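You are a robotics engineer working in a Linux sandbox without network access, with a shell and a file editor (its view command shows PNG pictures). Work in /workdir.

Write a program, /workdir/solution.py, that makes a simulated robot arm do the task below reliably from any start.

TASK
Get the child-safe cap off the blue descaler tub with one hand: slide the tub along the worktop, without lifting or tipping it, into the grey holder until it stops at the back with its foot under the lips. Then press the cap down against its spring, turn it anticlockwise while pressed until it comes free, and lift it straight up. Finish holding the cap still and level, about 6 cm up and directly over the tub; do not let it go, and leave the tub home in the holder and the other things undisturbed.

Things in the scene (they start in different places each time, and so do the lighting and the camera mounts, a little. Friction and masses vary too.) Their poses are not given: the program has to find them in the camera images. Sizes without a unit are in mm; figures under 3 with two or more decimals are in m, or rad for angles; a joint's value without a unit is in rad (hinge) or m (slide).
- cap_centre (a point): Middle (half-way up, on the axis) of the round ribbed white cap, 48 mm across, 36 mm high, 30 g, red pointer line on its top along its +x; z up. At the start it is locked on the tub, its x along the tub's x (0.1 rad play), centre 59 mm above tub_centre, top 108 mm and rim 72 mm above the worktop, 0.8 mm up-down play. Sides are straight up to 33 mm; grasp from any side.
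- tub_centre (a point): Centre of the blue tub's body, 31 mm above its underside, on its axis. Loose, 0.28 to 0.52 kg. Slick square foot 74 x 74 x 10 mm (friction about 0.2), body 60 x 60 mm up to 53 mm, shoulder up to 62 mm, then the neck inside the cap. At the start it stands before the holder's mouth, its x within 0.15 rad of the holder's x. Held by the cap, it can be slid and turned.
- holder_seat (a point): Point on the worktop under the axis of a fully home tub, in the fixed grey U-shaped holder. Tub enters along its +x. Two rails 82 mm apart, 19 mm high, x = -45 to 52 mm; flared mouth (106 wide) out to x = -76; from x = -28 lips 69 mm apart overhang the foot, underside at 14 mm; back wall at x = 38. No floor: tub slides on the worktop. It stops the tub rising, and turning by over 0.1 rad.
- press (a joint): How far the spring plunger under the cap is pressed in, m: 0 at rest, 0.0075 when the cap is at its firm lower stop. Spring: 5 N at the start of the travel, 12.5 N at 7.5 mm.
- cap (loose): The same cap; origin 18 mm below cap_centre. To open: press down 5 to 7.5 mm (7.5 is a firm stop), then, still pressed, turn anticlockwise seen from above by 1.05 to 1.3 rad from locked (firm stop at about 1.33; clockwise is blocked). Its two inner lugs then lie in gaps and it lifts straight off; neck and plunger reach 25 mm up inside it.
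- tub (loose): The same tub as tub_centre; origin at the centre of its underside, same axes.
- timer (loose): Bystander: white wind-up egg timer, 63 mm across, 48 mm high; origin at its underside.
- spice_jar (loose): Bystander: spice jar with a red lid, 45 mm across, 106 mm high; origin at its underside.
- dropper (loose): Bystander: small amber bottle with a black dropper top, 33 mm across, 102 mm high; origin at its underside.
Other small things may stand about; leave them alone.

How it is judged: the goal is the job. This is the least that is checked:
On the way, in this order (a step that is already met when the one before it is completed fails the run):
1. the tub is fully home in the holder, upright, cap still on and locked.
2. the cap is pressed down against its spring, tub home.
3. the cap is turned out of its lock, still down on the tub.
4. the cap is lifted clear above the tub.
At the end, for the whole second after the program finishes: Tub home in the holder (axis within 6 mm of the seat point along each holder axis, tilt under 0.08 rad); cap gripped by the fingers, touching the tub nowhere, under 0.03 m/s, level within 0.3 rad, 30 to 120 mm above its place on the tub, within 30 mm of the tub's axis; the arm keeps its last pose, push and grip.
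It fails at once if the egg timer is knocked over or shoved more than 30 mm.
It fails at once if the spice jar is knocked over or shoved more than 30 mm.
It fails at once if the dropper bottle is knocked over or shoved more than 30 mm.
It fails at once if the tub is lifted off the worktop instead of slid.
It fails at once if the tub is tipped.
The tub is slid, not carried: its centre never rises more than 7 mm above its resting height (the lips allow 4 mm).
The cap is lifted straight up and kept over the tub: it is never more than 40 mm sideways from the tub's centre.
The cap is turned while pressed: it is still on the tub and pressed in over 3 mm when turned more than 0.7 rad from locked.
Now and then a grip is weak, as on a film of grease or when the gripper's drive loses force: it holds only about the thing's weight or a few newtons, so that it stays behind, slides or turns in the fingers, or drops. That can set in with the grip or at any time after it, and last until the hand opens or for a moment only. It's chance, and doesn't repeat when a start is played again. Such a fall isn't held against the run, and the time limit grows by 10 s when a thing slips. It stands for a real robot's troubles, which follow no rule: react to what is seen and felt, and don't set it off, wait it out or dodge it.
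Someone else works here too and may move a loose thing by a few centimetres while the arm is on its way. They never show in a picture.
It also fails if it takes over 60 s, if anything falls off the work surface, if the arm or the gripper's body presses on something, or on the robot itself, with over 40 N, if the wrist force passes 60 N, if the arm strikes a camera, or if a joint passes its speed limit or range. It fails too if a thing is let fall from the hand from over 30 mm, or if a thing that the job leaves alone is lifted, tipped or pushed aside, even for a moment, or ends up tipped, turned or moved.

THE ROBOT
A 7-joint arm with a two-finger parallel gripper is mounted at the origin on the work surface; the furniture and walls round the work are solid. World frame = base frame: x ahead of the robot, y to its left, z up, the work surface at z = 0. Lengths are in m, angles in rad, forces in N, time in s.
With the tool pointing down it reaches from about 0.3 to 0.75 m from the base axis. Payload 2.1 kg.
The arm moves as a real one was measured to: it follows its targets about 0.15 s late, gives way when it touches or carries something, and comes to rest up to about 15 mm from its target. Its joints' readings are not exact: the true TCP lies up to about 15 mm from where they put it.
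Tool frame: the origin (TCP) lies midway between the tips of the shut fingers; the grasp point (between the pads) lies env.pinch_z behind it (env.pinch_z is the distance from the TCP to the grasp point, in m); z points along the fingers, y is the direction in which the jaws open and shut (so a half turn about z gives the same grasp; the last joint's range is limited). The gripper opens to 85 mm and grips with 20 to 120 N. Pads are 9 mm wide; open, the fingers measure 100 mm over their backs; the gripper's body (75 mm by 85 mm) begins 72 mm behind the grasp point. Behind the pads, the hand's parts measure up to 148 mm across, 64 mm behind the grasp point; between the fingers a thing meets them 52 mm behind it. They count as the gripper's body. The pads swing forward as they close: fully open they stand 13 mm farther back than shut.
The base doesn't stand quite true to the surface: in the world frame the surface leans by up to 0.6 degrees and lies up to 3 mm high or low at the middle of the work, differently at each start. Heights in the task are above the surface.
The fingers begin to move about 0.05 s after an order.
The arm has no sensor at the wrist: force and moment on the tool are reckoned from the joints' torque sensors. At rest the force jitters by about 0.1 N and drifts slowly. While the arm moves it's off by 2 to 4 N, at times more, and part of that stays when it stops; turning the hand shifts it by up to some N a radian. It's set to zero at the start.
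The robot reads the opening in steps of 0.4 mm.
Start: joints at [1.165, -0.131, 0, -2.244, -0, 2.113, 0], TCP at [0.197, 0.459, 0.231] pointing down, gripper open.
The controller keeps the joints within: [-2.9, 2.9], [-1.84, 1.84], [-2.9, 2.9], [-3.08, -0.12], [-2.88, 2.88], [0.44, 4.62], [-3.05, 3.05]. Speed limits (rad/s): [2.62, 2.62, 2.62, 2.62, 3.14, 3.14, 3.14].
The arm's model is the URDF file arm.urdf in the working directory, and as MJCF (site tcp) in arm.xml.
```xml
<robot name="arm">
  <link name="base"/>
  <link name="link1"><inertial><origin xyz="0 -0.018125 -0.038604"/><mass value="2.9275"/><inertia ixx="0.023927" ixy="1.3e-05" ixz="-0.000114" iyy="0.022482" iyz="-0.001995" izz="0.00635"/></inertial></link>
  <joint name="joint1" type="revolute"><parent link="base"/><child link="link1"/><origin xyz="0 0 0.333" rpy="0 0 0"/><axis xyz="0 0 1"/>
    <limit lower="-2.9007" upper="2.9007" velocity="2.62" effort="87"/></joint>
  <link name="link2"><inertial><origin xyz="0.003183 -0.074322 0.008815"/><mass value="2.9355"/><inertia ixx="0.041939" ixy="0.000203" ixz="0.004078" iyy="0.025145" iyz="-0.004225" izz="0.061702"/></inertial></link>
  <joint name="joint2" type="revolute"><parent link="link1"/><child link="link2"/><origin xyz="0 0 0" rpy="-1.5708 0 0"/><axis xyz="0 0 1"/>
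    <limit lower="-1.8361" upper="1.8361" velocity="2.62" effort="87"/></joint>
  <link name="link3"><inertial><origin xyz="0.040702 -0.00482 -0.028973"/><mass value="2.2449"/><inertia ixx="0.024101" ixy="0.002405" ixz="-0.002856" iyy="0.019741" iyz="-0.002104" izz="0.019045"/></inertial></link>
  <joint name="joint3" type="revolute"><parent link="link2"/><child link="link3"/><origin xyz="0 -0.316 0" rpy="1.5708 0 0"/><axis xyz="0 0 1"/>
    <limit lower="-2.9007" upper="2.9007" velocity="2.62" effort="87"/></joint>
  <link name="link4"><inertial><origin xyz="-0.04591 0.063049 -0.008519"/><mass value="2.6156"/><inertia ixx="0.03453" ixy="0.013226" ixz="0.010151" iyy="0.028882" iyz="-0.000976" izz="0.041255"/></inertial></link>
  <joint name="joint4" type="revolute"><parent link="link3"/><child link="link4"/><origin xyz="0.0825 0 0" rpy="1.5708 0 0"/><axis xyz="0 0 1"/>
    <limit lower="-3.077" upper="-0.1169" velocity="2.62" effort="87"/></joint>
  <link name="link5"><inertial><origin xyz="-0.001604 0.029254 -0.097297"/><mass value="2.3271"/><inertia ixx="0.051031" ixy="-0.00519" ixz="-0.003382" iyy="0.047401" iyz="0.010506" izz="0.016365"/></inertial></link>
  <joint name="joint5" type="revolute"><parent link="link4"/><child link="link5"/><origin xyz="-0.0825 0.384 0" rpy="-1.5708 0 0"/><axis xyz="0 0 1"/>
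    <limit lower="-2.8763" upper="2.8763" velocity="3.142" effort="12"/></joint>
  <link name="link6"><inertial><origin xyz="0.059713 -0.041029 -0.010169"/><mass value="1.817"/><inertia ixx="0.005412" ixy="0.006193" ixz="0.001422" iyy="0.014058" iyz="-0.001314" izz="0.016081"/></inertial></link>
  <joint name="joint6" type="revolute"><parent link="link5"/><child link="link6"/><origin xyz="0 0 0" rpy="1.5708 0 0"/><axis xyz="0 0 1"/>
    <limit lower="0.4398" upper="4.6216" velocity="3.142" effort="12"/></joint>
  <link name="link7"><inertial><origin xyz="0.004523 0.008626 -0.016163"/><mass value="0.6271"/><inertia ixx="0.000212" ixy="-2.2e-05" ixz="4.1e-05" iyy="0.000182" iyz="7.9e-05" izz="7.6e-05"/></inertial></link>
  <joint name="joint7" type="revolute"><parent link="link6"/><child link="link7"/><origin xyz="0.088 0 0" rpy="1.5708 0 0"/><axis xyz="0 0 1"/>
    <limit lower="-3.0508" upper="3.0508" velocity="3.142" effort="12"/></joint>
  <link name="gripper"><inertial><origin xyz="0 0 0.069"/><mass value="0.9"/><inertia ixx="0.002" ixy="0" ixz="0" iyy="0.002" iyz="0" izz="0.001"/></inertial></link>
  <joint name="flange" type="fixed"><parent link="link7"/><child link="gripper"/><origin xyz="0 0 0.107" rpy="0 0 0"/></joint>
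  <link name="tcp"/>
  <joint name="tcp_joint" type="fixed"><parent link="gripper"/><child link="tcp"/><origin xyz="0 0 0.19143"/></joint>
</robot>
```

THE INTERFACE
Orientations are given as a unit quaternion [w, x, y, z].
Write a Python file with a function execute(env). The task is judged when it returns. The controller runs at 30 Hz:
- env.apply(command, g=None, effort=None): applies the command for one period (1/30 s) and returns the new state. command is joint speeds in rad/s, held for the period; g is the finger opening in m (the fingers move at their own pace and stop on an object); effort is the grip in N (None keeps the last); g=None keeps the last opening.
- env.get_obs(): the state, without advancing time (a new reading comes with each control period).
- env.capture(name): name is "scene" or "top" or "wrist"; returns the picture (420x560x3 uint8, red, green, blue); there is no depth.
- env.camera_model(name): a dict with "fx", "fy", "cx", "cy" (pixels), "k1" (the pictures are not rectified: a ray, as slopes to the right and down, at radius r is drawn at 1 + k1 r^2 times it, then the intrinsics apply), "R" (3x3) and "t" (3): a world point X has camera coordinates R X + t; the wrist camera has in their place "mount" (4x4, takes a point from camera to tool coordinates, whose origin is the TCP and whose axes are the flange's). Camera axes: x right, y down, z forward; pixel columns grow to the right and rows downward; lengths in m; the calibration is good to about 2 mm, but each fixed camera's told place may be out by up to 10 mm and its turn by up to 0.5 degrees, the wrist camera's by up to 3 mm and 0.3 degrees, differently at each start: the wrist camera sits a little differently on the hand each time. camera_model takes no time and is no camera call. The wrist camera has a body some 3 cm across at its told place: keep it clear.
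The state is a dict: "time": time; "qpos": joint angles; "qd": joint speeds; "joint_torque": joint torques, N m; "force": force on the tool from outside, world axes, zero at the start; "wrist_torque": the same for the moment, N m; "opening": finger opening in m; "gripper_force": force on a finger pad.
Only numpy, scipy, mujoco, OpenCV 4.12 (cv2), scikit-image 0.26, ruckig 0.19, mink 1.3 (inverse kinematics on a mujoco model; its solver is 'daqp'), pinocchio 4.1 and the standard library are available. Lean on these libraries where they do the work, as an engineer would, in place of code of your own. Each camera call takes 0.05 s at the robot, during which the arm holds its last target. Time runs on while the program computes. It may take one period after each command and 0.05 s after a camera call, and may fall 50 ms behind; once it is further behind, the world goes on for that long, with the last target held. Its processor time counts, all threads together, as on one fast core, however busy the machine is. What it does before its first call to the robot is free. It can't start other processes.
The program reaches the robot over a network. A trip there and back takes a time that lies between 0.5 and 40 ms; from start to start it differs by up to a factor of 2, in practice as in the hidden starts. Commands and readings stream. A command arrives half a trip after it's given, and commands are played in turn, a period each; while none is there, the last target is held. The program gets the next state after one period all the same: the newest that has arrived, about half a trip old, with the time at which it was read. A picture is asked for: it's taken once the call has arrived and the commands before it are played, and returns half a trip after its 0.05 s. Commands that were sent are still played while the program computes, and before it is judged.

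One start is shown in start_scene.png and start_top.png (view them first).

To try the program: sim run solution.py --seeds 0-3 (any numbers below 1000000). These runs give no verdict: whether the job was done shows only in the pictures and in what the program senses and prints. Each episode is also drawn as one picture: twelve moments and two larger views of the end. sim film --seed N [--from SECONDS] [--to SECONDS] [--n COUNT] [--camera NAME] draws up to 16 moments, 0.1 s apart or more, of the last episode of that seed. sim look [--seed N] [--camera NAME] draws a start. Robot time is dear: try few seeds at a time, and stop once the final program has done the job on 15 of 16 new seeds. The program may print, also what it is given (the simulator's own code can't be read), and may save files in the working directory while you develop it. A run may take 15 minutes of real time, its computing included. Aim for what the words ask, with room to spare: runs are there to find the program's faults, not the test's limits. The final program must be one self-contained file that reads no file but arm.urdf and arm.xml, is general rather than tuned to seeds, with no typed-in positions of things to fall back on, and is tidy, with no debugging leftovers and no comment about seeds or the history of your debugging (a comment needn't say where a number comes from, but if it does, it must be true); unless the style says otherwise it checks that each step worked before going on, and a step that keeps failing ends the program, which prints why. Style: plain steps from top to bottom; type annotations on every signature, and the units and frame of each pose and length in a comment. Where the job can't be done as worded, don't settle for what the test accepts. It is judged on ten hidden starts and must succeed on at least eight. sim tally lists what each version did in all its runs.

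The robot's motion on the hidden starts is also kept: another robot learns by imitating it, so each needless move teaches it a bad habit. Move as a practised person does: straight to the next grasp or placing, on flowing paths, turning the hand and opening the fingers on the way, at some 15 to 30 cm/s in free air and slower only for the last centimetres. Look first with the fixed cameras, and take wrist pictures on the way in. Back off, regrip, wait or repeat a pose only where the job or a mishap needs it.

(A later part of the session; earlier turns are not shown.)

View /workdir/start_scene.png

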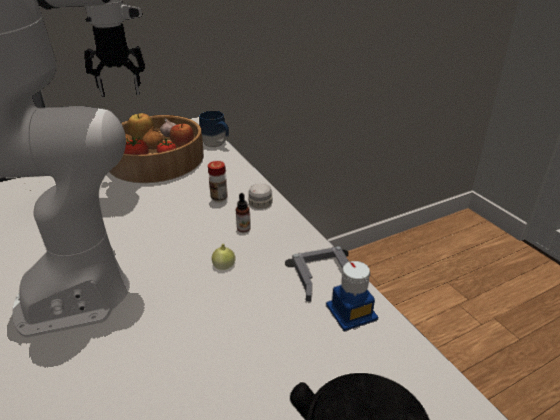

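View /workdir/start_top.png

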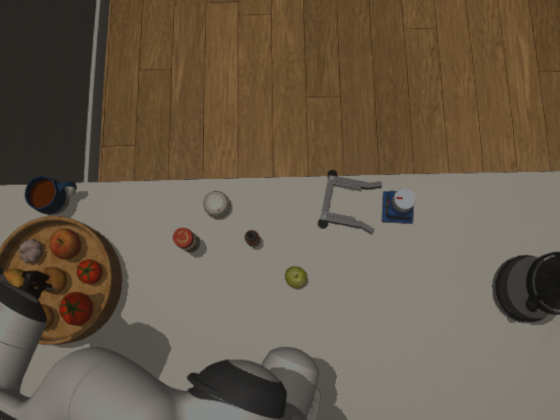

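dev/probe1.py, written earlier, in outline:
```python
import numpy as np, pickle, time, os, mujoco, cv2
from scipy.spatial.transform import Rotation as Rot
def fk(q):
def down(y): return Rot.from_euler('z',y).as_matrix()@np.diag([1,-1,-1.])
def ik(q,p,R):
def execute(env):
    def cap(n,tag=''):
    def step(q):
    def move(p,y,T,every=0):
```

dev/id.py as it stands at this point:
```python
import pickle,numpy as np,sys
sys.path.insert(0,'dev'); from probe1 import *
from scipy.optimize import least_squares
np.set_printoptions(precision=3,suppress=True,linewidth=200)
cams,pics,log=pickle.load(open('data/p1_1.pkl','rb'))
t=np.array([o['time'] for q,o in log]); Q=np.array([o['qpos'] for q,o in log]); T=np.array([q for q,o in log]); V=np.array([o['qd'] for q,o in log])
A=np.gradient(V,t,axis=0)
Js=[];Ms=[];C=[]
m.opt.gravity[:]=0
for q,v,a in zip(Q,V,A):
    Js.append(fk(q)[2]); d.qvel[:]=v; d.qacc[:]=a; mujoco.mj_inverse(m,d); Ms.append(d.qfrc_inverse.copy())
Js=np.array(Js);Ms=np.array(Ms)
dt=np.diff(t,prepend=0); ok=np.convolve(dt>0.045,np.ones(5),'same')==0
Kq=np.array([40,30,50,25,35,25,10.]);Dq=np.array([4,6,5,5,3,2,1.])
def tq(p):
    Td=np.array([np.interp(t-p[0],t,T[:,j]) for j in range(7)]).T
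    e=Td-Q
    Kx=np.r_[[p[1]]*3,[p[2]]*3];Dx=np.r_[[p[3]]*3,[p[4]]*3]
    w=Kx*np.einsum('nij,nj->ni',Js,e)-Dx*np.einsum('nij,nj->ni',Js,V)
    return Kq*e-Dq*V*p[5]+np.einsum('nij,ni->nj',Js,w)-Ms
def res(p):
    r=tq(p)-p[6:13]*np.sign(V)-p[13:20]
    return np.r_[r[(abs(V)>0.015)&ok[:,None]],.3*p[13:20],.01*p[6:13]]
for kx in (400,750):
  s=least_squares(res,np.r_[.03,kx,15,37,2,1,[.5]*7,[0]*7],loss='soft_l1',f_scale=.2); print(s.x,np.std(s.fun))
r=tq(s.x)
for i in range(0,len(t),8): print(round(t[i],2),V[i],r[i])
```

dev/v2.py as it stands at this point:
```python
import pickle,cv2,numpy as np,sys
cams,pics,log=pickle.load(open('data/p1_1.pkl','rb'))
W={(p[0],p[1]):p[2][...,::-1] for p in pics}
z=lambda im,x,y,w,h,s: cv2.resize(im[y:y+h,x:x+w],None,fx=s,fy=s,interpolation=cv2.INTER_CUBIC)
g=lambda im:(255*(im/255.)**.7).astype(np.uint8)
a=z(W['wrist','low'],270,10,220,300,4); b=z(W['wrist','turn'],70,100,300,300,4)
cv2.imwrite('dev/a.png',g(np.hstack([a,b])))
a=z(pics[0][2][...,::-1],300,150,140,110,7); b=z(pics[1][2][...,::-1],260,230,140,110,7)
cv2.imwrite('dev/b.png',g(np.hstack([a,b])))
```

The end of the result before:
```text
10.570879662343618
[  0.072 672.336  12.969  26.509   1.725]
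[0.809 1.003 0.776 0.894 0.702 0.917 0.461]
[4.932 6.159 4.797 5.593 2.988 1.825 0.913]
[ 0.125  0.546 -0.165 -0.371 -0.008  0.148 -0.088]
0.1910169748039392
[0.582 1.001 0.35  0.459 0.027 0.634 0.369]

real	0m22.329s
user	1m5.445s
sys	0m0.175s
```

```bash
cd /workdir; cat > dev/vis.py <<'E'
from dataclasses import dataclass
import cv2, mujoco, numpy as np
from scipy.spatial.transform import Rotation
Array=np.ndarray

@dataclass
class View:
    image: Array
    lens: dict
    rotation: Array
    centre: Array
    def project(self, points):
        local=(points-self.centre)@self.rotation
        s=local[...,:2]/local[...,2:]
        s=s*(1+self.lens['k1']*(s**2).sum(-1,keepdims=True))
        return s*[self.lens['fx'],self.lens['fy']]+[self.lens['cx'],self.lens['cy']]
    def rays(self,px):
        d=(px-[self.lens['cx'],self.lens['cy']])/[self.lens['fx'],self.lens['fy']]
        s=d
        for _ in range(4): s=d/(1+self.lens['k1']*(s**2).sum(-1,keepdims=True))
        r=np.c_[s,np.ones(len(s))]@self.rotation.T
        return r/np.linalg.norm(r,axis=1,keepdims=True)
    def on_level(self,px,z):
        r=self.rays(px); return self.centre+r*(z-self.centre[2])/r[:,2:]
    def __post_init__(self):
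        r,g,b=cv2.split(self.image.astype(np.float32))
        self.shade=-cv2.log((r+g+b)/3+15)/0.25
        self.blue=np.maximum(b-r,0)/25
        self.red=np.maximum(r-g,0)/50
        self.channels=[self.shade,self.blue,self.red]
        self.black=cv2.dilate((cv2.blur(cv2.max(cv2.max(r,g),b),(3,3))<20).astype(np.uint8),np.ones((7,7),np.uint8))

# paint: 0 white 1 grey 2 black 3 blue 4 red 5 yellow
XML='''<mujoco><compiler angle="radian"/><worldbody>
<body name="holder">
<joint type="slide" axis="1 0 0"/><joint type="slide" axis="0 1 0"/><joint type="slide" axis="0 0 1"/>
<joint axis="1 0 0"/><joint axis="0 1 0"/><joint axis="0 0 1"/>
<geom group="1" type="box" pos=".0035 .048 .0095" size=".0485 .007 .0095"/>
<geom group="1" type="box" pos=".0035 -.048 .0095" size=".0485 .007 .0095"/>
<geom group="1" type="box" pos=".012 .038 .0165" size=".04 .0035 .0025"/>
<geom group="1" type="box" pos=".012 -.038 .0165" size=".04 .0035 .0025"/>
<geom group="1" type="box" pos=".045 0 .0095" size=".007 .042 .0095"/>
<geom group="1" type="box" pos="-.0583 .0526 .0095" size=".0166 .006 .0095" euler="0 0 -.369"/>
<geom group="1" type="box" pos="-.0583 -.0526 .0095" size=".0166 .006 .0095" euler="0 0 .369"/>
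<geom group="2" type="cylinder" pos=".045 .06 .001" size=".013 .001"/>
<geom group="2" type="cylinder" pos=".045 -.06 .001" size=".013 .001"/>
<body name="tub">
<joint type="slide" axis="1 0 0"/><joint type="slide" axis="0 1 0"/><joint type="slide" axis="0 0 1"/><joint axis="0 0 1"/>
<geom group="3" type="box" pos="0 0 .005" size=".037 .037 .005"/>
<geom group="3" type="box" pos="0 0 .0315" size=".03 .03 .0215"/>
<geom group="3" type="cylinder" pos="0 0 .0575" size=".026 .0045"/>
<body name="cap" pos="0 0 .072">
<joint type="slide" axis="1 0 0"/><joint type="slide" axis="0 1 0"/><joint type="slide" axis="0 0 1"/><joint axis="0 0 1"/>
<geom group="0" type="cylinder" pos="0 0 .018" size=".024 .018"/>
<geom group="4" type="box" pos=".014 0 .0362" size=".007 .002 .0002"/>
</body></body></body></worldbody></mujoco>'''

class Shape:
    def __init__(self,xml,step=.003):
        self.m=m=mujoco.MjModel.from_xml_string(xml); self.d=mujoco.MjData(m)
        P=[];T=[];G=[];E=[]
        for g in range(m.ngeom):
            s=m.geom_size[g]; k=0
            if m.geom_type[g]==mujoco.mjtGeom.mjGEOM_BOX:
                for a in range(3):
                    n=int(2*s[a]/(step if m.geom_group[g]!=4 else .001))
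                    for u,v in ((1,1),(1,-1),(-1,1),(-1,-1)):
                        p=np.roll(np.c_[(np.arange(n)*2+1)/max(n,1)-1,np.full(n,u),np.full(n,v)],a,1)*s
                        P.append(p);T.append(np.tile(np.eye(3)[a],(n,1)));G+=[g]*n;E+=[k]*n;k+=1
            else:
                a=np.arange(0,2*np.pi,step/s[0]/1.5);n=len(a)
                for z in (-s[1],s[1]):
                    P.append(np.c_[s[0]*np.cos(a),s[0]*np.sin(a),np.full(n,z)]);T.append(np.c_[-np.sin(a),np.cos(a),0*a]);G+=[g]*n;E+=[k]*n;k+=1
        self.P,self.T,self.G,self.E=np.vstack(P),np.vstack(T),np.array(G),np.array(E)
    def cast(self,view,px):
        n=len(px); hit=np.zeros(n,np.int32); dist=np.zeros(n)
        r=view.rays(px)
        mujoco.mj_multiRay(self.m,self.d,view.centre,r.ravel(),None,1,-1,hit,dist,None,n,10.)
        return hit,dist
    def edges(self,view,state):
        m,d=self.m,self.d; d.qpos[:]=state; mujoco.mj_kinematics(m,d); mujoco.mj_comPos(m,d)
        R=d.geom_xmat.reshape(-1,3,3)[self.G]
        X=d.geom_xpos[self.G]+np.einsum('nij,nj->ni',R,self.P)
        px=view.project(X); t=view.project(X+1e-3*np.einsum('nij,nj->ni',R,self.T))-px
        L=np.linalg.norm(t,axis=1,keepdims=True)+1e-9
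        nrm=t[:,::-1]*[1,-1]/L
        ha,da=self.cast(view,px+.05*nrm); hb,db=self.cast(view,px-.05*nrm)
        rng=np.linalg.norm(X-view.centre,axis=1)
        pa=np.where(ha<0,0,m.geom_group[ha]); pb=np.where(hb<0,0,m.geom_group[hb])
        seen=((ha==self.G)&(abs(da-rng)<.002))|((hb==self.G)&(abs(db-rng)<.002))
        keep=seen&(pa!=pb)&(px>4).all(1)&(px<[555,415]).all(1)
        nrm=nrm*np.sign(pa-pb)[:,None]
        paint=np.maximum(pa,pb)
        i=np.nonzero(keep)[0]
        return i,X[i],px[i],nrm[i],paint[i]
E
cat > dev/t1.py <<'E'
import pickle,sys,time; sys.path.insert(0,'dev')
from vis import *
from probe1 import fk
np.set_printoptions(precision=4,suppress=True,linewidth=200)
cams,pics,log=pickle.load(open('data/p1_1.pkl','rb'))
def view(p):
    c=cams[p[0]]
    if p[0]!='wrist': return View(p[2],c,c['R'].T,-c['R'].T@c['t'])
    P,R,_=fk(p[4]['qpos']); return View(p[2],c,R@c['mount'][:3,:3],P+R@c['mount'][:3,3])
def draw(v,px,paint,box=None,s=5):
    im=(255*(v.image[...,::-1]/255.)**.7).astype(np.uint8)
    x,y,w,h=box
    im=cv2.resize(im[y:y+h,x:x+w],None,fx=s,fy=s,interpolation=cv2.INTER_CUBIC)
    for p,k in zip(px,paint): cv2.circle(im,tuple(np.round((p-[x,y]+.5)*s-.5).astype(int)),1,[(0,0,0),(0,0,255),(0,255,0),(0,255,255),(255,255,0)][k],-1)
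    return im
W={p[1]:p for p in pics if p[0]=='wrist'}
S=Shape(XML)
if __name__=='__main__':
    v=view(W['low']); st=np.r_[.449,-.103,0,0,0,1.19,-.173,0,0,.1,0,0,0,0]
    print(v.on_level(np.array([[368,37.],[466,83]]),.021), v.on_level(np.array([[349,251.]]),.108))
    t=time.time(); i,X,px,n,pt=S.edges(v,st); print(time.time()-t,len(i),len(S.P))
    cv2.imwrite('dev/a.png',draw(v,px,pt,(250,0,270,310),4))
E
python dev/t1.py
```

```text
[[ 0.4128 -0.1323  0.021 ]
 [ 0.5049 -0.1681  0.021 ]] [[ 0.3922 -0.2984  0.108 ]]
0.0029518604278564453 258 1860
```

```bash
cd /workdir; cat >> dev/vis.py <<'E'
    def motion(self,view,i,X,nrm):
        m,d=self.m,self.d
        arm=X[:,None]-d.xanchor
        dX=np.where((m.jnt_type==mujoco.mjtJoint.mjJNT_HINGE)[:,None],np.cross(d.xaxis,arm),d.xaxis)
        dX=dX*(m.jnt_bodyid<=m.geom_bodyid[self.G[i]][:,None])[...,None]
        return ((view.project(X[:,None]+1e-5*dX)-view.project(X)[:,None])*nrm[:,None]).sum(-1)/1e-5
    def fit(self,view,guess,spread,reach=(5,2.5)):
        state=guess.copy()
        for R in reach:
            i,X,px,nrm,paint=self.edges(view,state)
            k=view.black[px[:,1].astype(int),px[:,0].astype(int)]==0
            k|=paint==2
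            i,X,px,nrm,paint=i[k],X[k],px[k],nrm[k],paint[k]
            J=self.motion(view,i,X,nrm)
            off=np.arange(-R-1.5,R+1.6,.5)
            g=(px[:,None]+off[:,None]*nrm[:,None]).astype(np.float32)
            t=(nrm[:,None,::-1]*[1,-1]).astype(np.float32)
            prof=np.zeros(g.shape[:2])
            for c,sel in zip(view.channels,(paint<=2,paint==3,paint==4)):
                if sel.any(): prof[sel]=sum(cv2.remap(c,g[sel]+k*t[sel],None,cv2.INTER_LINEAR) for k in (-.7,0,.7))/3
            gr=prof[:,3:]-prof[:,:-3]; o=(off[3:]+off[:-3])/2
            a,b,c=gr[:,:-2],gr[:,1:-1],gr[:,2:]
            peak=(b>a)&(b>=c)&(b>.25)
            at=o[1:-1]+.25*(a-c)/np.minimum(a-2*b+c,-1e-6)
            w0=peak*np.minimum(b,1)
            base=state.copy()
            for sig in np.geomspace(R/1.5,.6,6):
                r=at-(J@(state-base))[:,None]
                w=w0/(1+(r/sig)**2)**2
                k=w.argmax(1); n=np.arange(len(k)); w=w[n,k]; tgt=at[n,k]
                Js=J*spread; H=Js.T@(w[:,None]*Js)+np.eye(len(state))
                state=guess+spread*np.linalg.solve(H,Js.T@(w*(tgt-J@(guess-base))))
        r=tgt-J@(state-base)
        self.last=(i,px+(J@(state-base))[:,None]*nrm,paint,r,w,np.sqrt(np.diag(np.linalg.inv(H)))*spread)
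        return state
E
cat > dev/t2.py <<'E'
import sys; sys.path.insert(0,'dev')
from t1 import *
st=np.r_[.443,-.191,0,0,0,1.2,-.132,.008,0,.1,0,0,0,0]
sp=np.r_[.01,.01,.01,.015,.015,.05,.01,.01,.0003,.1,.0005,.0005,.0005,.1]
ims=[]
for k,box in (('low',(250,0,270,310)),('hover',(250,0,270,310)),('turn',(90,100,270,310))):
    v=view(W[k]); t=time.time(); s=S.fit(v,st,sp,(8,5,3)); s=S.fit(v,s,sp); print(time.time()-t,s); st=s
    i,px,pt,r,w,sd=S.last; print(sd)
    ims.append(draw(v,px,pt,box,4))
    for g,e in sorted(set(zip(S.G[i],S.E[i]))):
        m=(S.G[i]==g)&(S.E[i]==e)&(w>0)
        if m.sum()>3: print(f'{g}.{e}:{np.median(r[m]):.1f}',end='  ')
    print()
cv2.imwrite('dev/a.png',np.hstack([ims[0],ims[2]]))
E
python dev/t2.py
```

View /workdir/dev/a.png

```text
0.03500795364379883 [ 0.4406 -0.1934  0.0055 -0.0102 -0.0105  1.1986 -0.1265  0.0093 -0.      0.069   0.0006 -0.0003  0.     -0.1125]
[0.0002 0.0002 0.0005 0.0061 0.0041 0.0021 0.0004 0.0003 0.0003 0.0077 0.0004 0.0004 0.0005 0.0267]
0.1:-0.0  0.2:0.2  0.4:-0.2  0.8:-0.5  1.1:1.6  1.2:0.2  1.4:-0.1  2.2:0.0  3.1:0.9  4.4:0.1  4.7:1.5  5.1:0.4  5.2:-0.0  6.1:0.4  6.2:0.7  7.0:0.0  7.1:0.1  8.1:-0.3  9.1:-0.0  9.6:0.0  10.2:1.9  10.5:2.4  10.9:2.2  10.10:2.2  12.0:0.1  13.1:-0.4  13.2:-0.6  13.5:-3.1  13.6:3.1  
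0.03475522994995117 [ 0.4397 -0.1944  0.0053 -0.0112 -0.0117  1.1977 -0.1266  0.0094 -0.      0.07    0.0008 -0.0005  0.0001 -0.1116]
[0.0003 0.0002 0.0007 0.0068 0.0049 0.0023 0.0004 0.0004 0.0003 0.0091 0.0004 0.0004 0.0005 0.0293]
0.1:-0.1  0.2:0.0  0.4:-0.2  0.8:-0.2  1.1:1.1  1.2:0.1  1.4:-0.7  2.2:0.1  3.1:0.4  4.4:0.0  4.7:1.1  5.1:0.3  5.2:-0.1  6.1:0.3  6.2:0.5  7.0:-0.1  7.1:0.3  8.1:0.0  9.1:0.0  9.6:0.0  10.2:1.3  10.5:1.7  10.9:1.8  10.10:2.2  12.0:0.1  13.1:-0.1  13.2:-0.5  13.5:-2.2  13.6:2.5  
0.03268742561340332 [ 0.4502 -0.1904 -0.0042  0.0001  0.0045  1.2121 -0.1335  0.0095  0.      0.0628  0.0001 -0.0003  0.0003 -0.1155]
[0.0005 0.0002 0.0009 0.0079 0.0049 0.0034 0.0006 0.0005 0.0003 0.0087 0.0004 0.0004 0.0005 0.0996]
0.1:0.2  0.2:1.1  0.4:-0.3  0.8:0.2  1.1:-0.3  2.2:0.0  4.4:-0.1  4.7:0.1  5.1:1.3  5.2:0.1  7.0:-0.4  7.1:0.3  8.1:1.2  9.1:-0.0  9.5:-0.6  9.6:-0.2  10.5:-0.2  10.10:0.6  12.0:0.2
```

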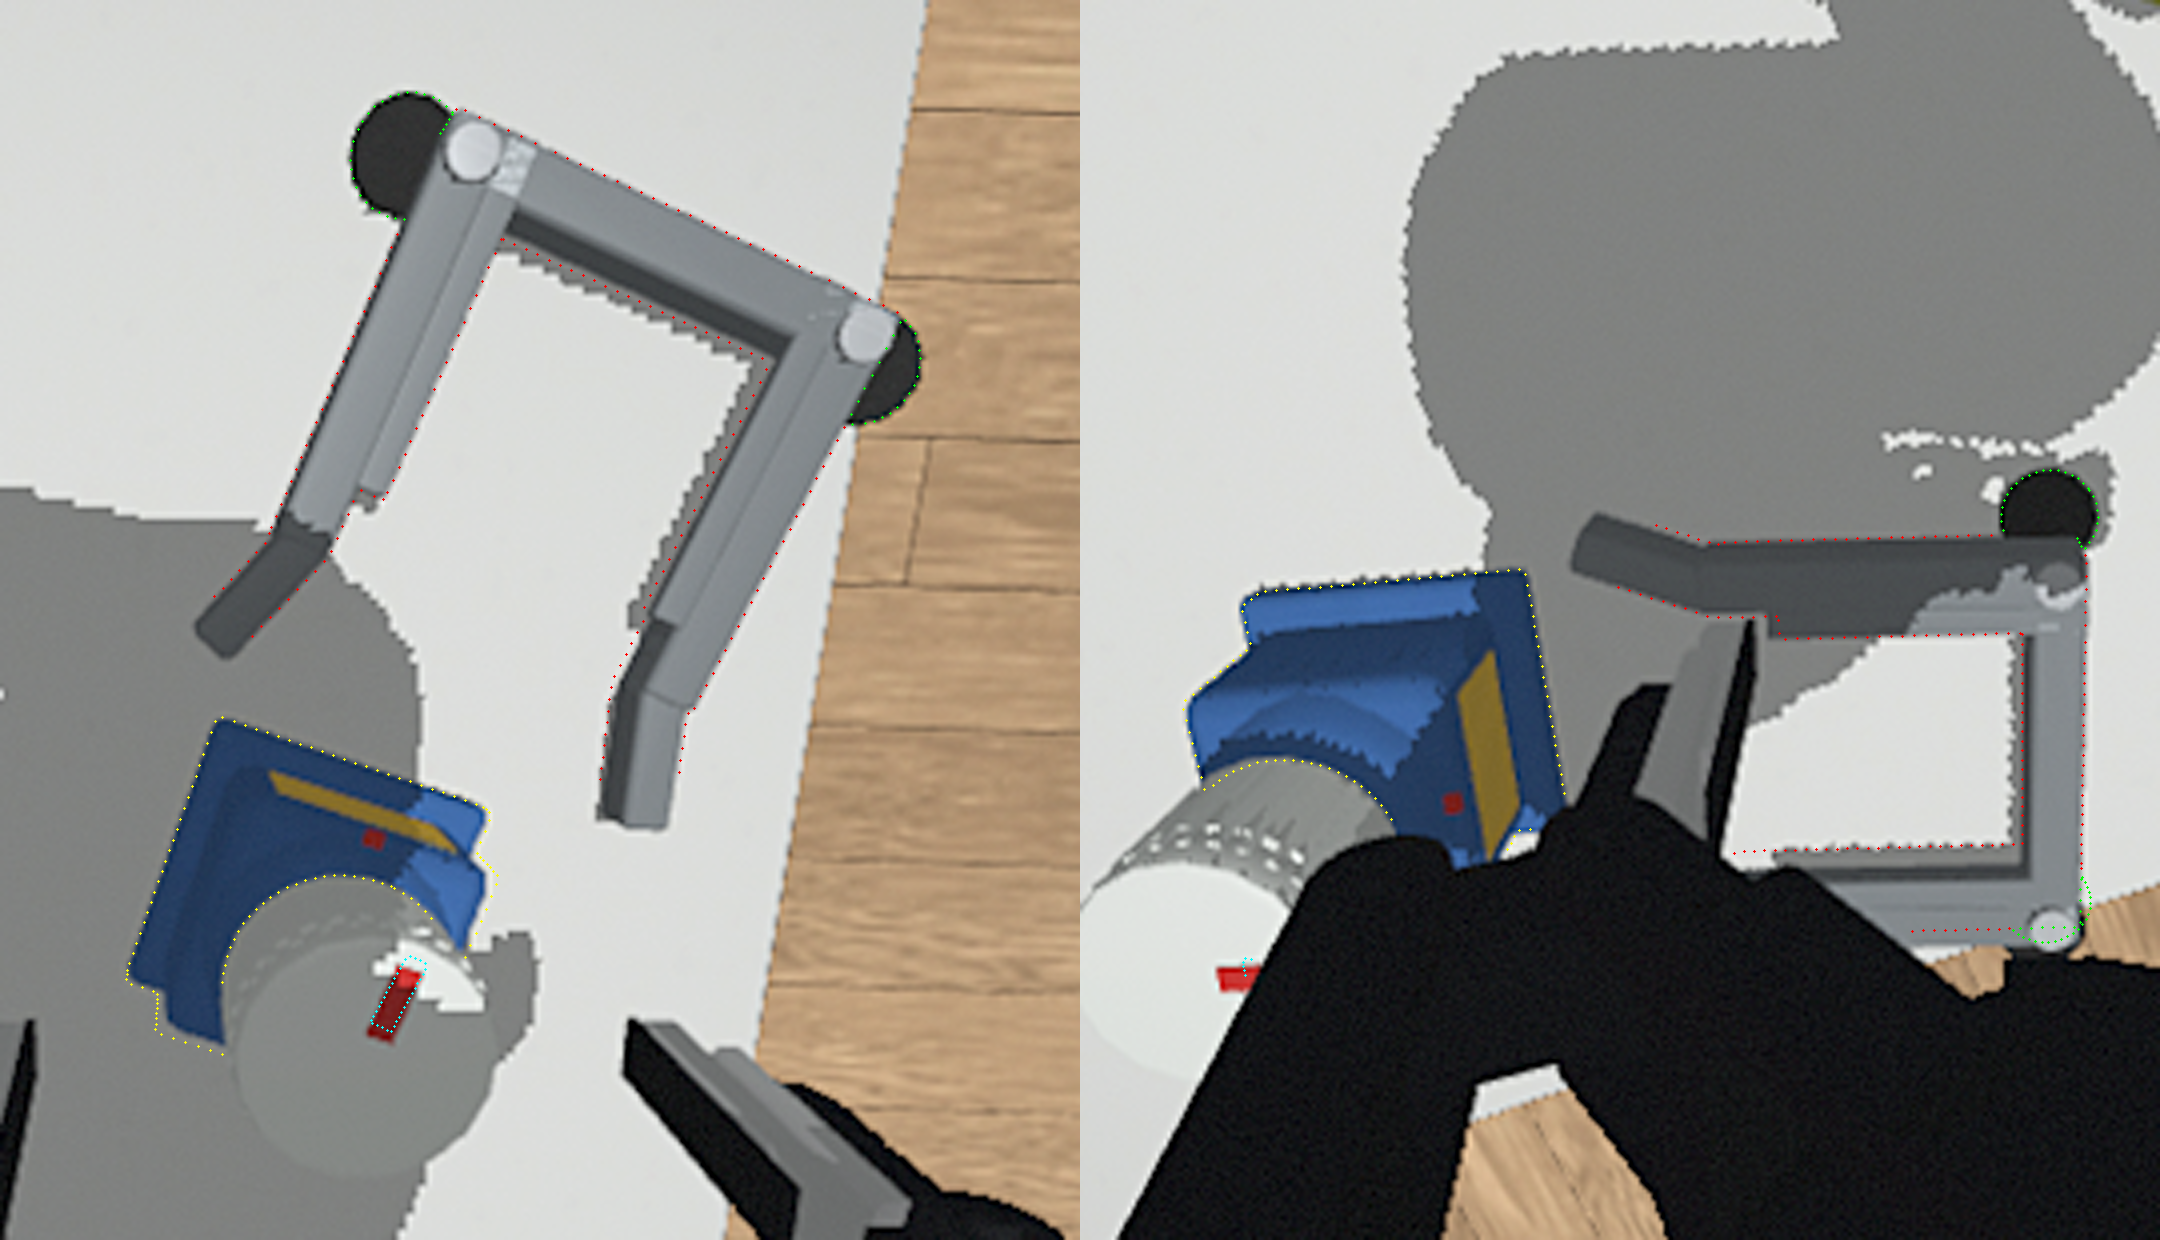

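```bash
cd /workdir; python - <<'E'
s=open('dev/vis.py').read()
a=s.index("# paint:")
s=s[:a].replace("self.shade=-cv2.log((r+g+b)/3+15)/0.25","self.shade=-(r+g+b+45)")+'''
WHITE,GREY,BLACK,BLUE,RED=range(5)
def box(paint,x,y,z,r=0.,yaw=0.):
    b=np.array([x,y,z])/1000; f=lambda v:' '.join(map(str,v))
    return f'<geom group="{paint}" type="box" pos="{f(b.mean(1))}" size="{f(np.ptp(b,axis=1)/2-r/1000)}" user="{r/1000}" euler="0 0 {yaw}"/>'
def disc(paint,x,y,z,R,r=0.):
    return f'<geom group="{paint}" type="cylinder" pos="{x/1000} {y/1000} {sum(z)/2000}" size="{(R-r)/1000} {(z[1]-z[0]-2*r)/2000}" user="{r/1000}"/>'
SL='<joint type="slide" axis="1 0 0"/><joint type="slide" axis="0 1 0"/><joint type="slide" axis="0 0 1"/>'
D=dict(rail=55,back=52,rr=1.5,fx=-58.3,fy=52.6,fl=17,fw=6,fa=.369,px=45,py=60,pr=13,ph=2,footr=2,bodyr=5,capr=24,p0=4,p1=18,pw=2.3,lipr=.5)
def xml(D):
    g=type('o',(),D)
    side=''.join(box(GREY,(-45,g.back),(41*s,g.rail*s),(0,19),g.rr)+box(GREY,(-28,50),(34.5*s,48*s),(14,19),g.lipr)
      +box(GREY,(g.fx-g.fl,g.fx+g.fl),((g.fy-g.fw)*s,(g.fy+g.fw)*s),(0,19),g.rr,-g.fa*s)+disc(BLACK,g.px,g.py*s,(0,g.ph),g.pr) for s in (1,-1))
    return f\'\'\'<mujoco><compiler angle="radian"/><worldbody><body>{SL}<joint axis="1 0 0"/><joint axis="0 1 0"/><joint axis="0 0 1"/>
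{side}{box(GREY,(38,g.back),(-50,50),(0,19),g.rr)}
<body>{SL}<joint axis="0 0 1"/>{box(BLUE,(-37,37),(-37,37),(0,10),g.footr)}{box(BLUE,(-30,30),(-30,30),(0,53),g.bodyr)}{disc(BLUE,0,0,(40,62),26)}
<body>{SL}<joint axis="0 0 1"/>{disc(WHITE,0,0,(72,108),g.capr)}{box(RED,(g.p0,g.p1),(-g.pw,g.pw),(108,108.4))}
</body></body></body></worldbody></mujoco>\'\'\'

class Shape:
    def __init__(self,xml,step=.003):
        self.m=m=mujoco.MjModel.from_xml_string(xml); self.d=mujoco.MjData(m)
        rows=[];G=[];E=[]
        for g in range(m.ngeom):
            s=m.geom_size[g]; k=0
            if m.geom_type[g]==mujoco.mjtGeom.mjGEOM_BOX:
                for a in range(3):
                    n=int(2*s[a]/(step if m.geom_group[g]!=RED else .0008))
                    for u,v in ((1,1),(1,-1),(-1,1),(-1,-1)):
                        for w in (np.arange(n)*2+1)/max(n,1)-1:
                            r=np.roll([[w,u,v],[0,u,0],[0,0,v]],a,1).astype(float); r[0]*=s
                            rows.append(r);G.append(g);E.append(k)
                        k+=1
            else:
                for z in (-1,1):
                    for a in np.arange(0,2*np.pi,step/s[0]/1.5):
                        c,n=np.cos(a),np.sin(a)
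                        rows.append([[s[0]*c,s[0]*n,s[1]*z],[c,n,0],[0,0,z]]);G.append(g);E.append(k)
                    k+=1
        self.rows,self.G,self.E=np.array(rows),np.array(G),np.array(E)
    def edges(self,view,state):
        m,d=self.m,self.d; d.qpos[:]=state; mujoco.mj_kinematics(m,d)
        w=self.rows@d.geom_xmat.reshape(-1,3,3).transpose(0,2,1)[self.G]
        X=d.geom_xpos[self.G]+w[:,0]; ray=X-view.centre
        fa,fb=(w[:,1]*ray).sum(1),(w[:,2]*ray).sum(1)
        i=np.nonzero(fa*fb<0)[0]
        out=w[i,1]*abs(fb[i,None])+w[i,2]*abs(fa[i,None]); out/=np.linalg.norm(out,axis=1,keepdims=True)
        X=X[i]+out*m.geom_user[self.G[i]]
        hit=np.zeros(1,np.int32); behind=np.zeros(len(i),int); free=np.ones(len(i),bool)
        for k,r in enumerate(X+2e-4*out-view.centre):
            dist=mujoco.mj_ray(m,d,view.centre,r,None,1,-1,hit)
            if dist>0: behind[k]=m.geom_group[hit[0]]; free[k]=dist>.999
        own=m.geom_group[self.G[i]]
        px=view.project(X); t=view.project(X+1e-3*np.cross(w[i,1],w[i,2]))-px
        nrm=t[:,::-1]*[1,-1]/np.linalg.norm(t,axis=1,keepdims=True)
        nrm*=(np.sign(((view.project(X+1e-3*out)-px)*nrm).sum(1))*np.sign(behind-own))[:,None]
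        k=free&(own!=behind)&(px>4).all(1)&(px<[555,415]).all(1)
        return i[k],X[k],px[k],nrm[k],np.maximum(own,behind)[k]
'''+s[s.index("    def motion"):]
s=s.replace("""            w0=peak*np.minimum(b,1)
""","""            w0=peak*np.minimum(b,1)
""").replace("""            peak=(b>a)&(b>=c)&(b>.25)
            at=o[1:-1]+.25*(a-c)/np.minimum(a-2*b+c,-1e-6)
""","""            at=o[1:-1]+.25*(a-c)/np.minimum(a-2*b+c,-1e-6)
            peak=(b>a)&(b>=c)
            b=b/np.where(paint[:,None]<=2,-.125*(prof[:,4:-1]+prof[:,1:-4]),1)
            peak&=b>.25
""")
open('dev/vis.py','w').write(s)
E
sed -i 's/S=Shape(XML)/S=Shape(xml(D))/' dev/t1.py; python dev/t2.py
```

View /workdir/dev/a.png

```text
0.040059566497802734 [ 0.4401 -0.1935  0.0075 -0.0086 -0.0027  1.1996 -0.1257  0.0095 -0.0001  0.0702  0.0008 -0.0001 -0.0001 -0.0577]
[0.0002 0.0001 0.0004 0.0054 0.0037 0.0019 0.0003 0.0003 0.0003 0.0076 0.0004 0.0004 0.0005 0.0243]
0.1:-0.1  0.2:-0.1  0.8:-2.5  1.2:0.0  1.4:-2.4  2.1:0.3  2.2:-0.1  2.10:-0.0  3.0:-0.3  3.1:0.6  4.1:0.6  4.2:0.1  5.1:0.2  5.4:-0.9  6.1:-0.5  6.2:0.6  6.10:-0.4  7.1:-0.2  8.4:-0.1  8.7:0.6  9.1:0.1  9.2:0.7  9.6:0.0  10.2:0.8  10.5:1.1  10.9:0.7  10.10:0.7  12.0:0.0  13.1:0.1  13.2:-0.3  13.5:0.8  13.6:-0.6  
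0.039174556732177734 [ 0.4393 -0.1945  0.0074 -0.0076 -0.0025  1.1984 -0.1259  0.0095 -0.0002  0.0684  0.001  -0.     -0.0001 -0.0683]
[0.0002 0.0002 0.0006 0.006  0.0046 0.0022 0.0004 0.0004 0.0003 0.0089 0.0004 0.0004 0.0005 0.0301]
0.1:-0.1  0.2:-0.1  0.8:-0.6  1.2:-0.0  1.4:-2.1  2.1:0.2  2.2:-0.2  2.10:-0.1  3.0:-0.3  3.1:0.8  4.1:0.5  4.2:-0.0  5.1:0.0  5.4:-2.0  6.1:-0.4  6.2:0.4  6.10:-0.8  7.1:-0.0  8.4:-0.1  8.7:0.4  9.1:0.1  9.2:0.6  9.5:0.6  9.6:0.0  10.2:0.7  10.5:0.8  10.9:0.5  10.10:0.5  12.0:0.0  13.1:0.1  13.2:0.0  13.5:0.8  13.6:-0.4  
0.03507661819458008 [ 0.4454 -0.1907  0.0089 -0.0097 -0.0218  1.2024 -0.1268  0.0087 -0.0003  0.0706  0.0008 -0.0001  0.0002 -0.2125]
[0.0004 0.0001 0.0007 0.0067 0.0042 0.0029 0.0005 0.0005 0.0003 0.0089 0.0004 0.0004 0.0005 0.058 ]
0.1:0.1  0.2:0.3  0.8:-0.0  1.2:0.2  2.1:0.7  2.2:0.3  2.10:-1.0  3.0:-0.1  3.1:0.8  4.1:0.1  4.2:0.3  7.0:0.7  7.1:0.2  8.4:-0.2  8.7:0.2  9.1:-0.0  9.5:0.4  9.6:0.1  10.5:0.6  10.10:0.4  12.0:0.0  13.1:0.2  13.2:-0.1  13.5:0.6
```

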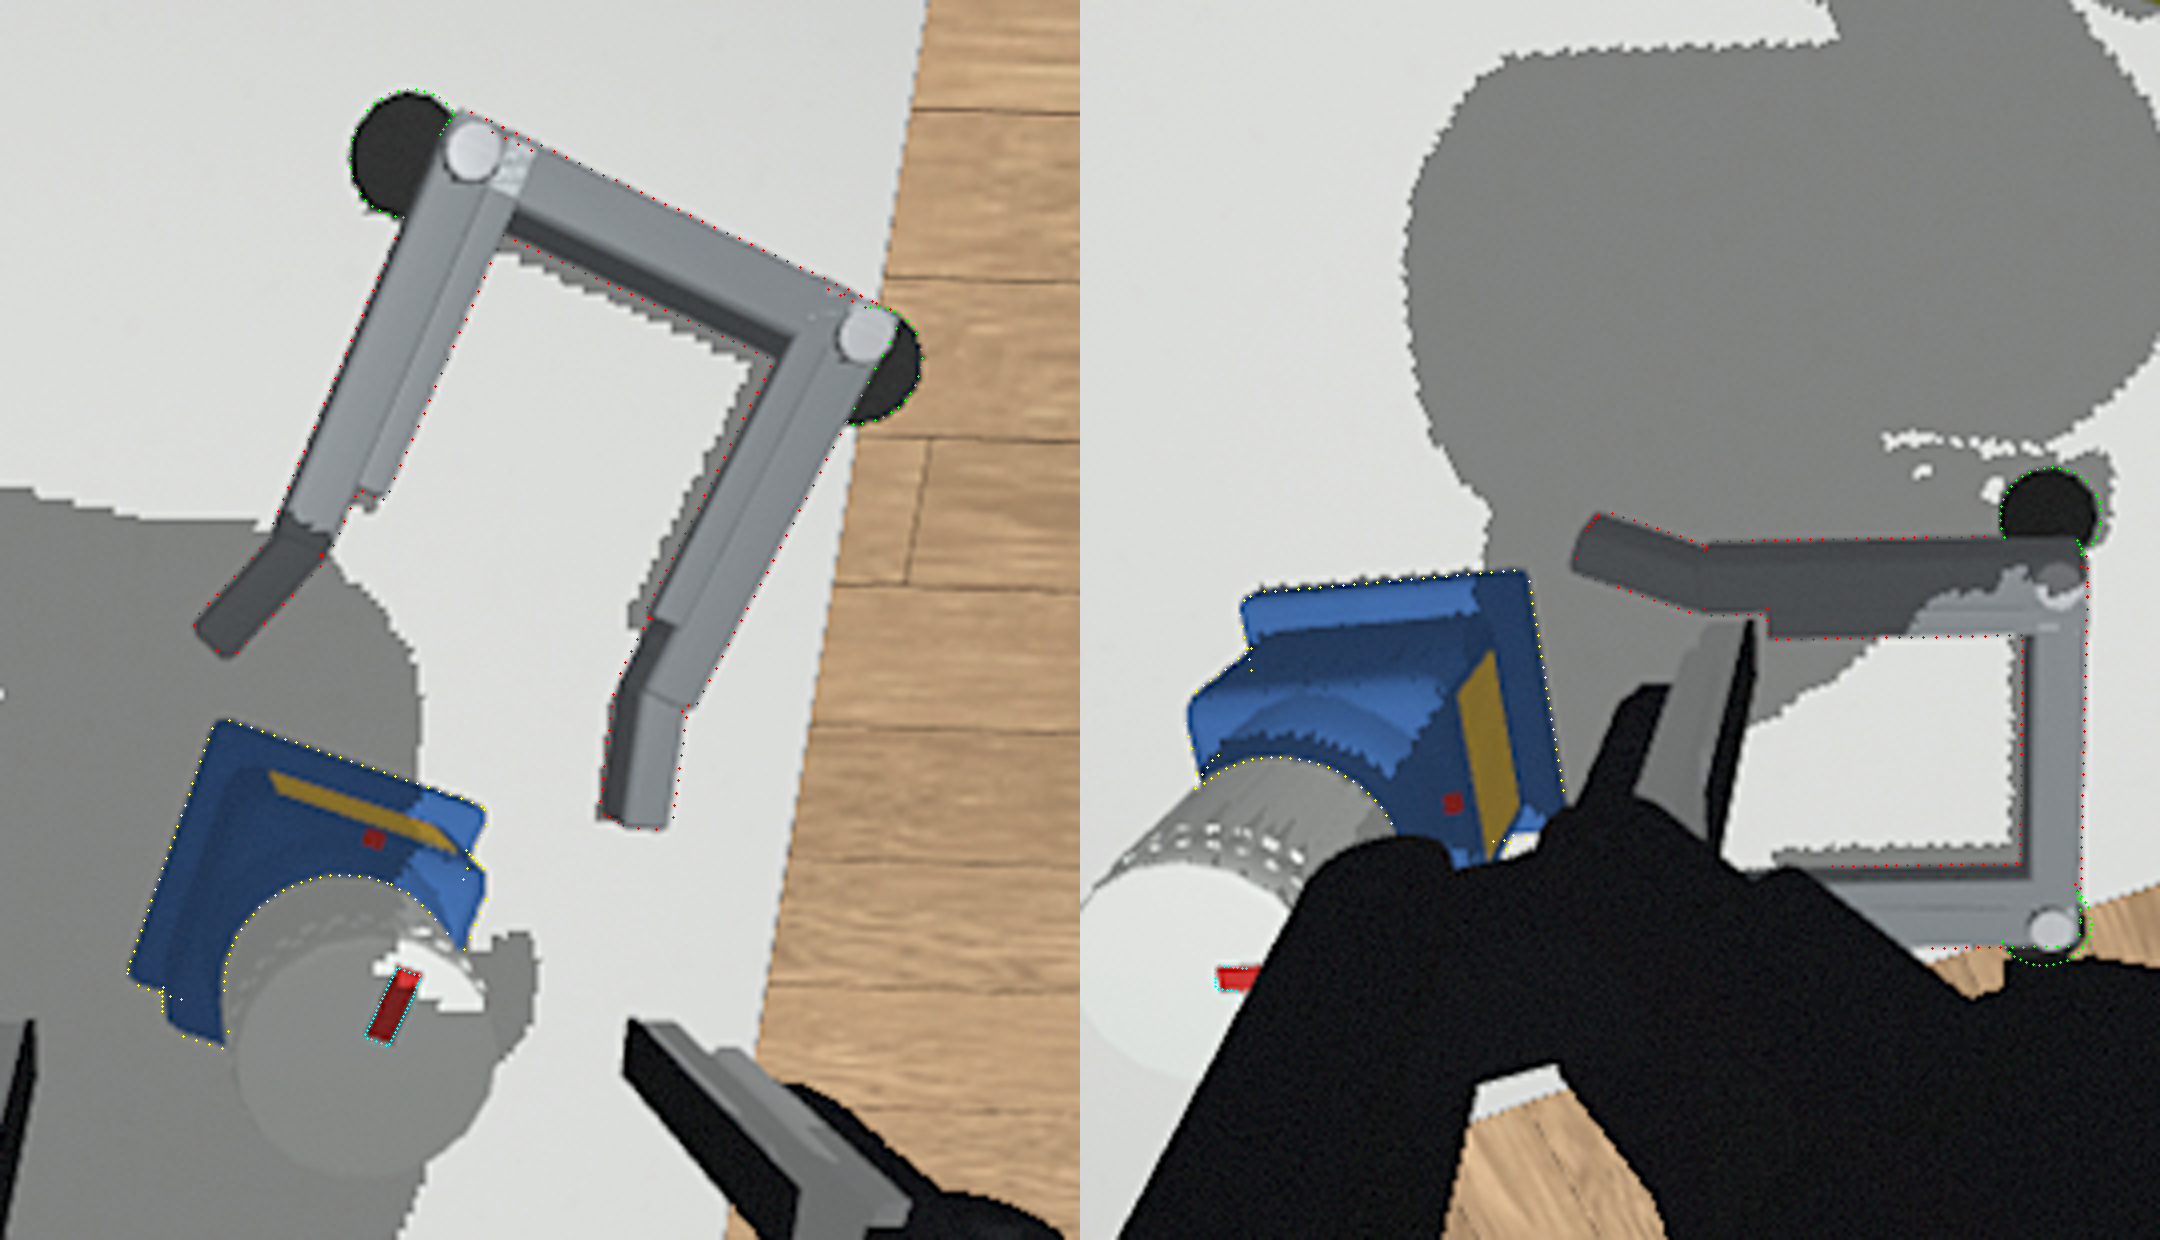

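```bash
cd /workdir; cat > dev/t3.py <<'E'
import sys; sys.path.insert(0,'dev')
from t1 import *
st=np.r_[.44,-.1935,0.0075,0,0,1.2,-.126,.0095,0,.07,0,0,0,0]
sp=np.r_[.01,.01,.01,.005,.005,.05,.001,.001,.0003,.1,.0005,.0005,.0005,.1]
for p in [p for p in pics if p[0]=='wrist'][2:12]:
    v=view(p); s=S.fit(v,st,sp,(14,8,5,3)); s=S.fit(v,s,sp)
    print(s[:6], 'hand moved', fk(p[4]['qpos'])[0]-fk(p[3]['qpos'])[0], p[4]['qpos'][[0,6]]-p[3]['qpos'][[0,6]])
c=cams['wrist']; v=View(W['up'][2],c,c['mount'][:3,:3],c['mount'][:3,3])
P=np.array([[x,s*y,z] for s in (1,-1) for x in (-.0045,.0045) for y in (.0427,.05) for z in (-.013,-.03,-.05)])
cv2.imwrite('dev/a.png',draw(v,v.project(P),[1 if p[0]<0 else 2 for p in P],(200,230,300,110),7))
E
python dev/t3.py
```

View /workdir/dev/a.png

```text
[ 0.4408 -0.214   0.0109 -0.0022 -0.0085  1.1474] hand moved [ 0.0036 -0.0139  0.    ] [-0.0364  0.0155]
[ 0.4428 -0.2131  0.0085 -0.0093 -0.003   1.1463] hand moved [ 0.0033 -0.0134 -0.0003] [-0.0275  0.0223]
[ 0.443  -0.2055  0.0086 -0.0075 -0.0017  1.1648] hand moved [ 0.002  -0.0082 -0.    ] [-0.014   0.0173]
[ 0.4422 -0.2009  0.0074 -0.0064 -0.0004  1.1781] hand moved [ 0.0013 -0.0048 -0.0001] [-0.0073  0.0122]
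[ 0.4406 -0.1972  0.0075 -0.0065  0.0008  1.1894] hand moved [ 0.0007 -0.002  -0.0001] [-0.0029  0.0059]
[ 0.4395 -0.1948  0.0075 -0.0053  0.0006  1.1972] hand moved [ 0.0002 -0.0002 -0.    ] [-0.0004  0.0016]
[ 0.4392 -0.1945  0.0076 -0.0047 -0.0004  1.1986] hand moved [-0. -0.  0.] [-0.  0.]
[ 0.4394 -0.1939  0.0005 -0.0036  0.0003  1.1996] hand moved [-0.0001  0.     -0.0068] [-0. -0.]
[ 0.4404 -0.194   0.0048 -0.0031 -0.0023  1.1999] hand moved [ 0.0004 -0.0003 -0.0026] [-0. -0.]
[ 0.4402 -0.1937  0.007  -0.0038 -0.0019  1.1999] hand moved [ 0.0001 -0.0001 -0.0006] [0. 0.]
```

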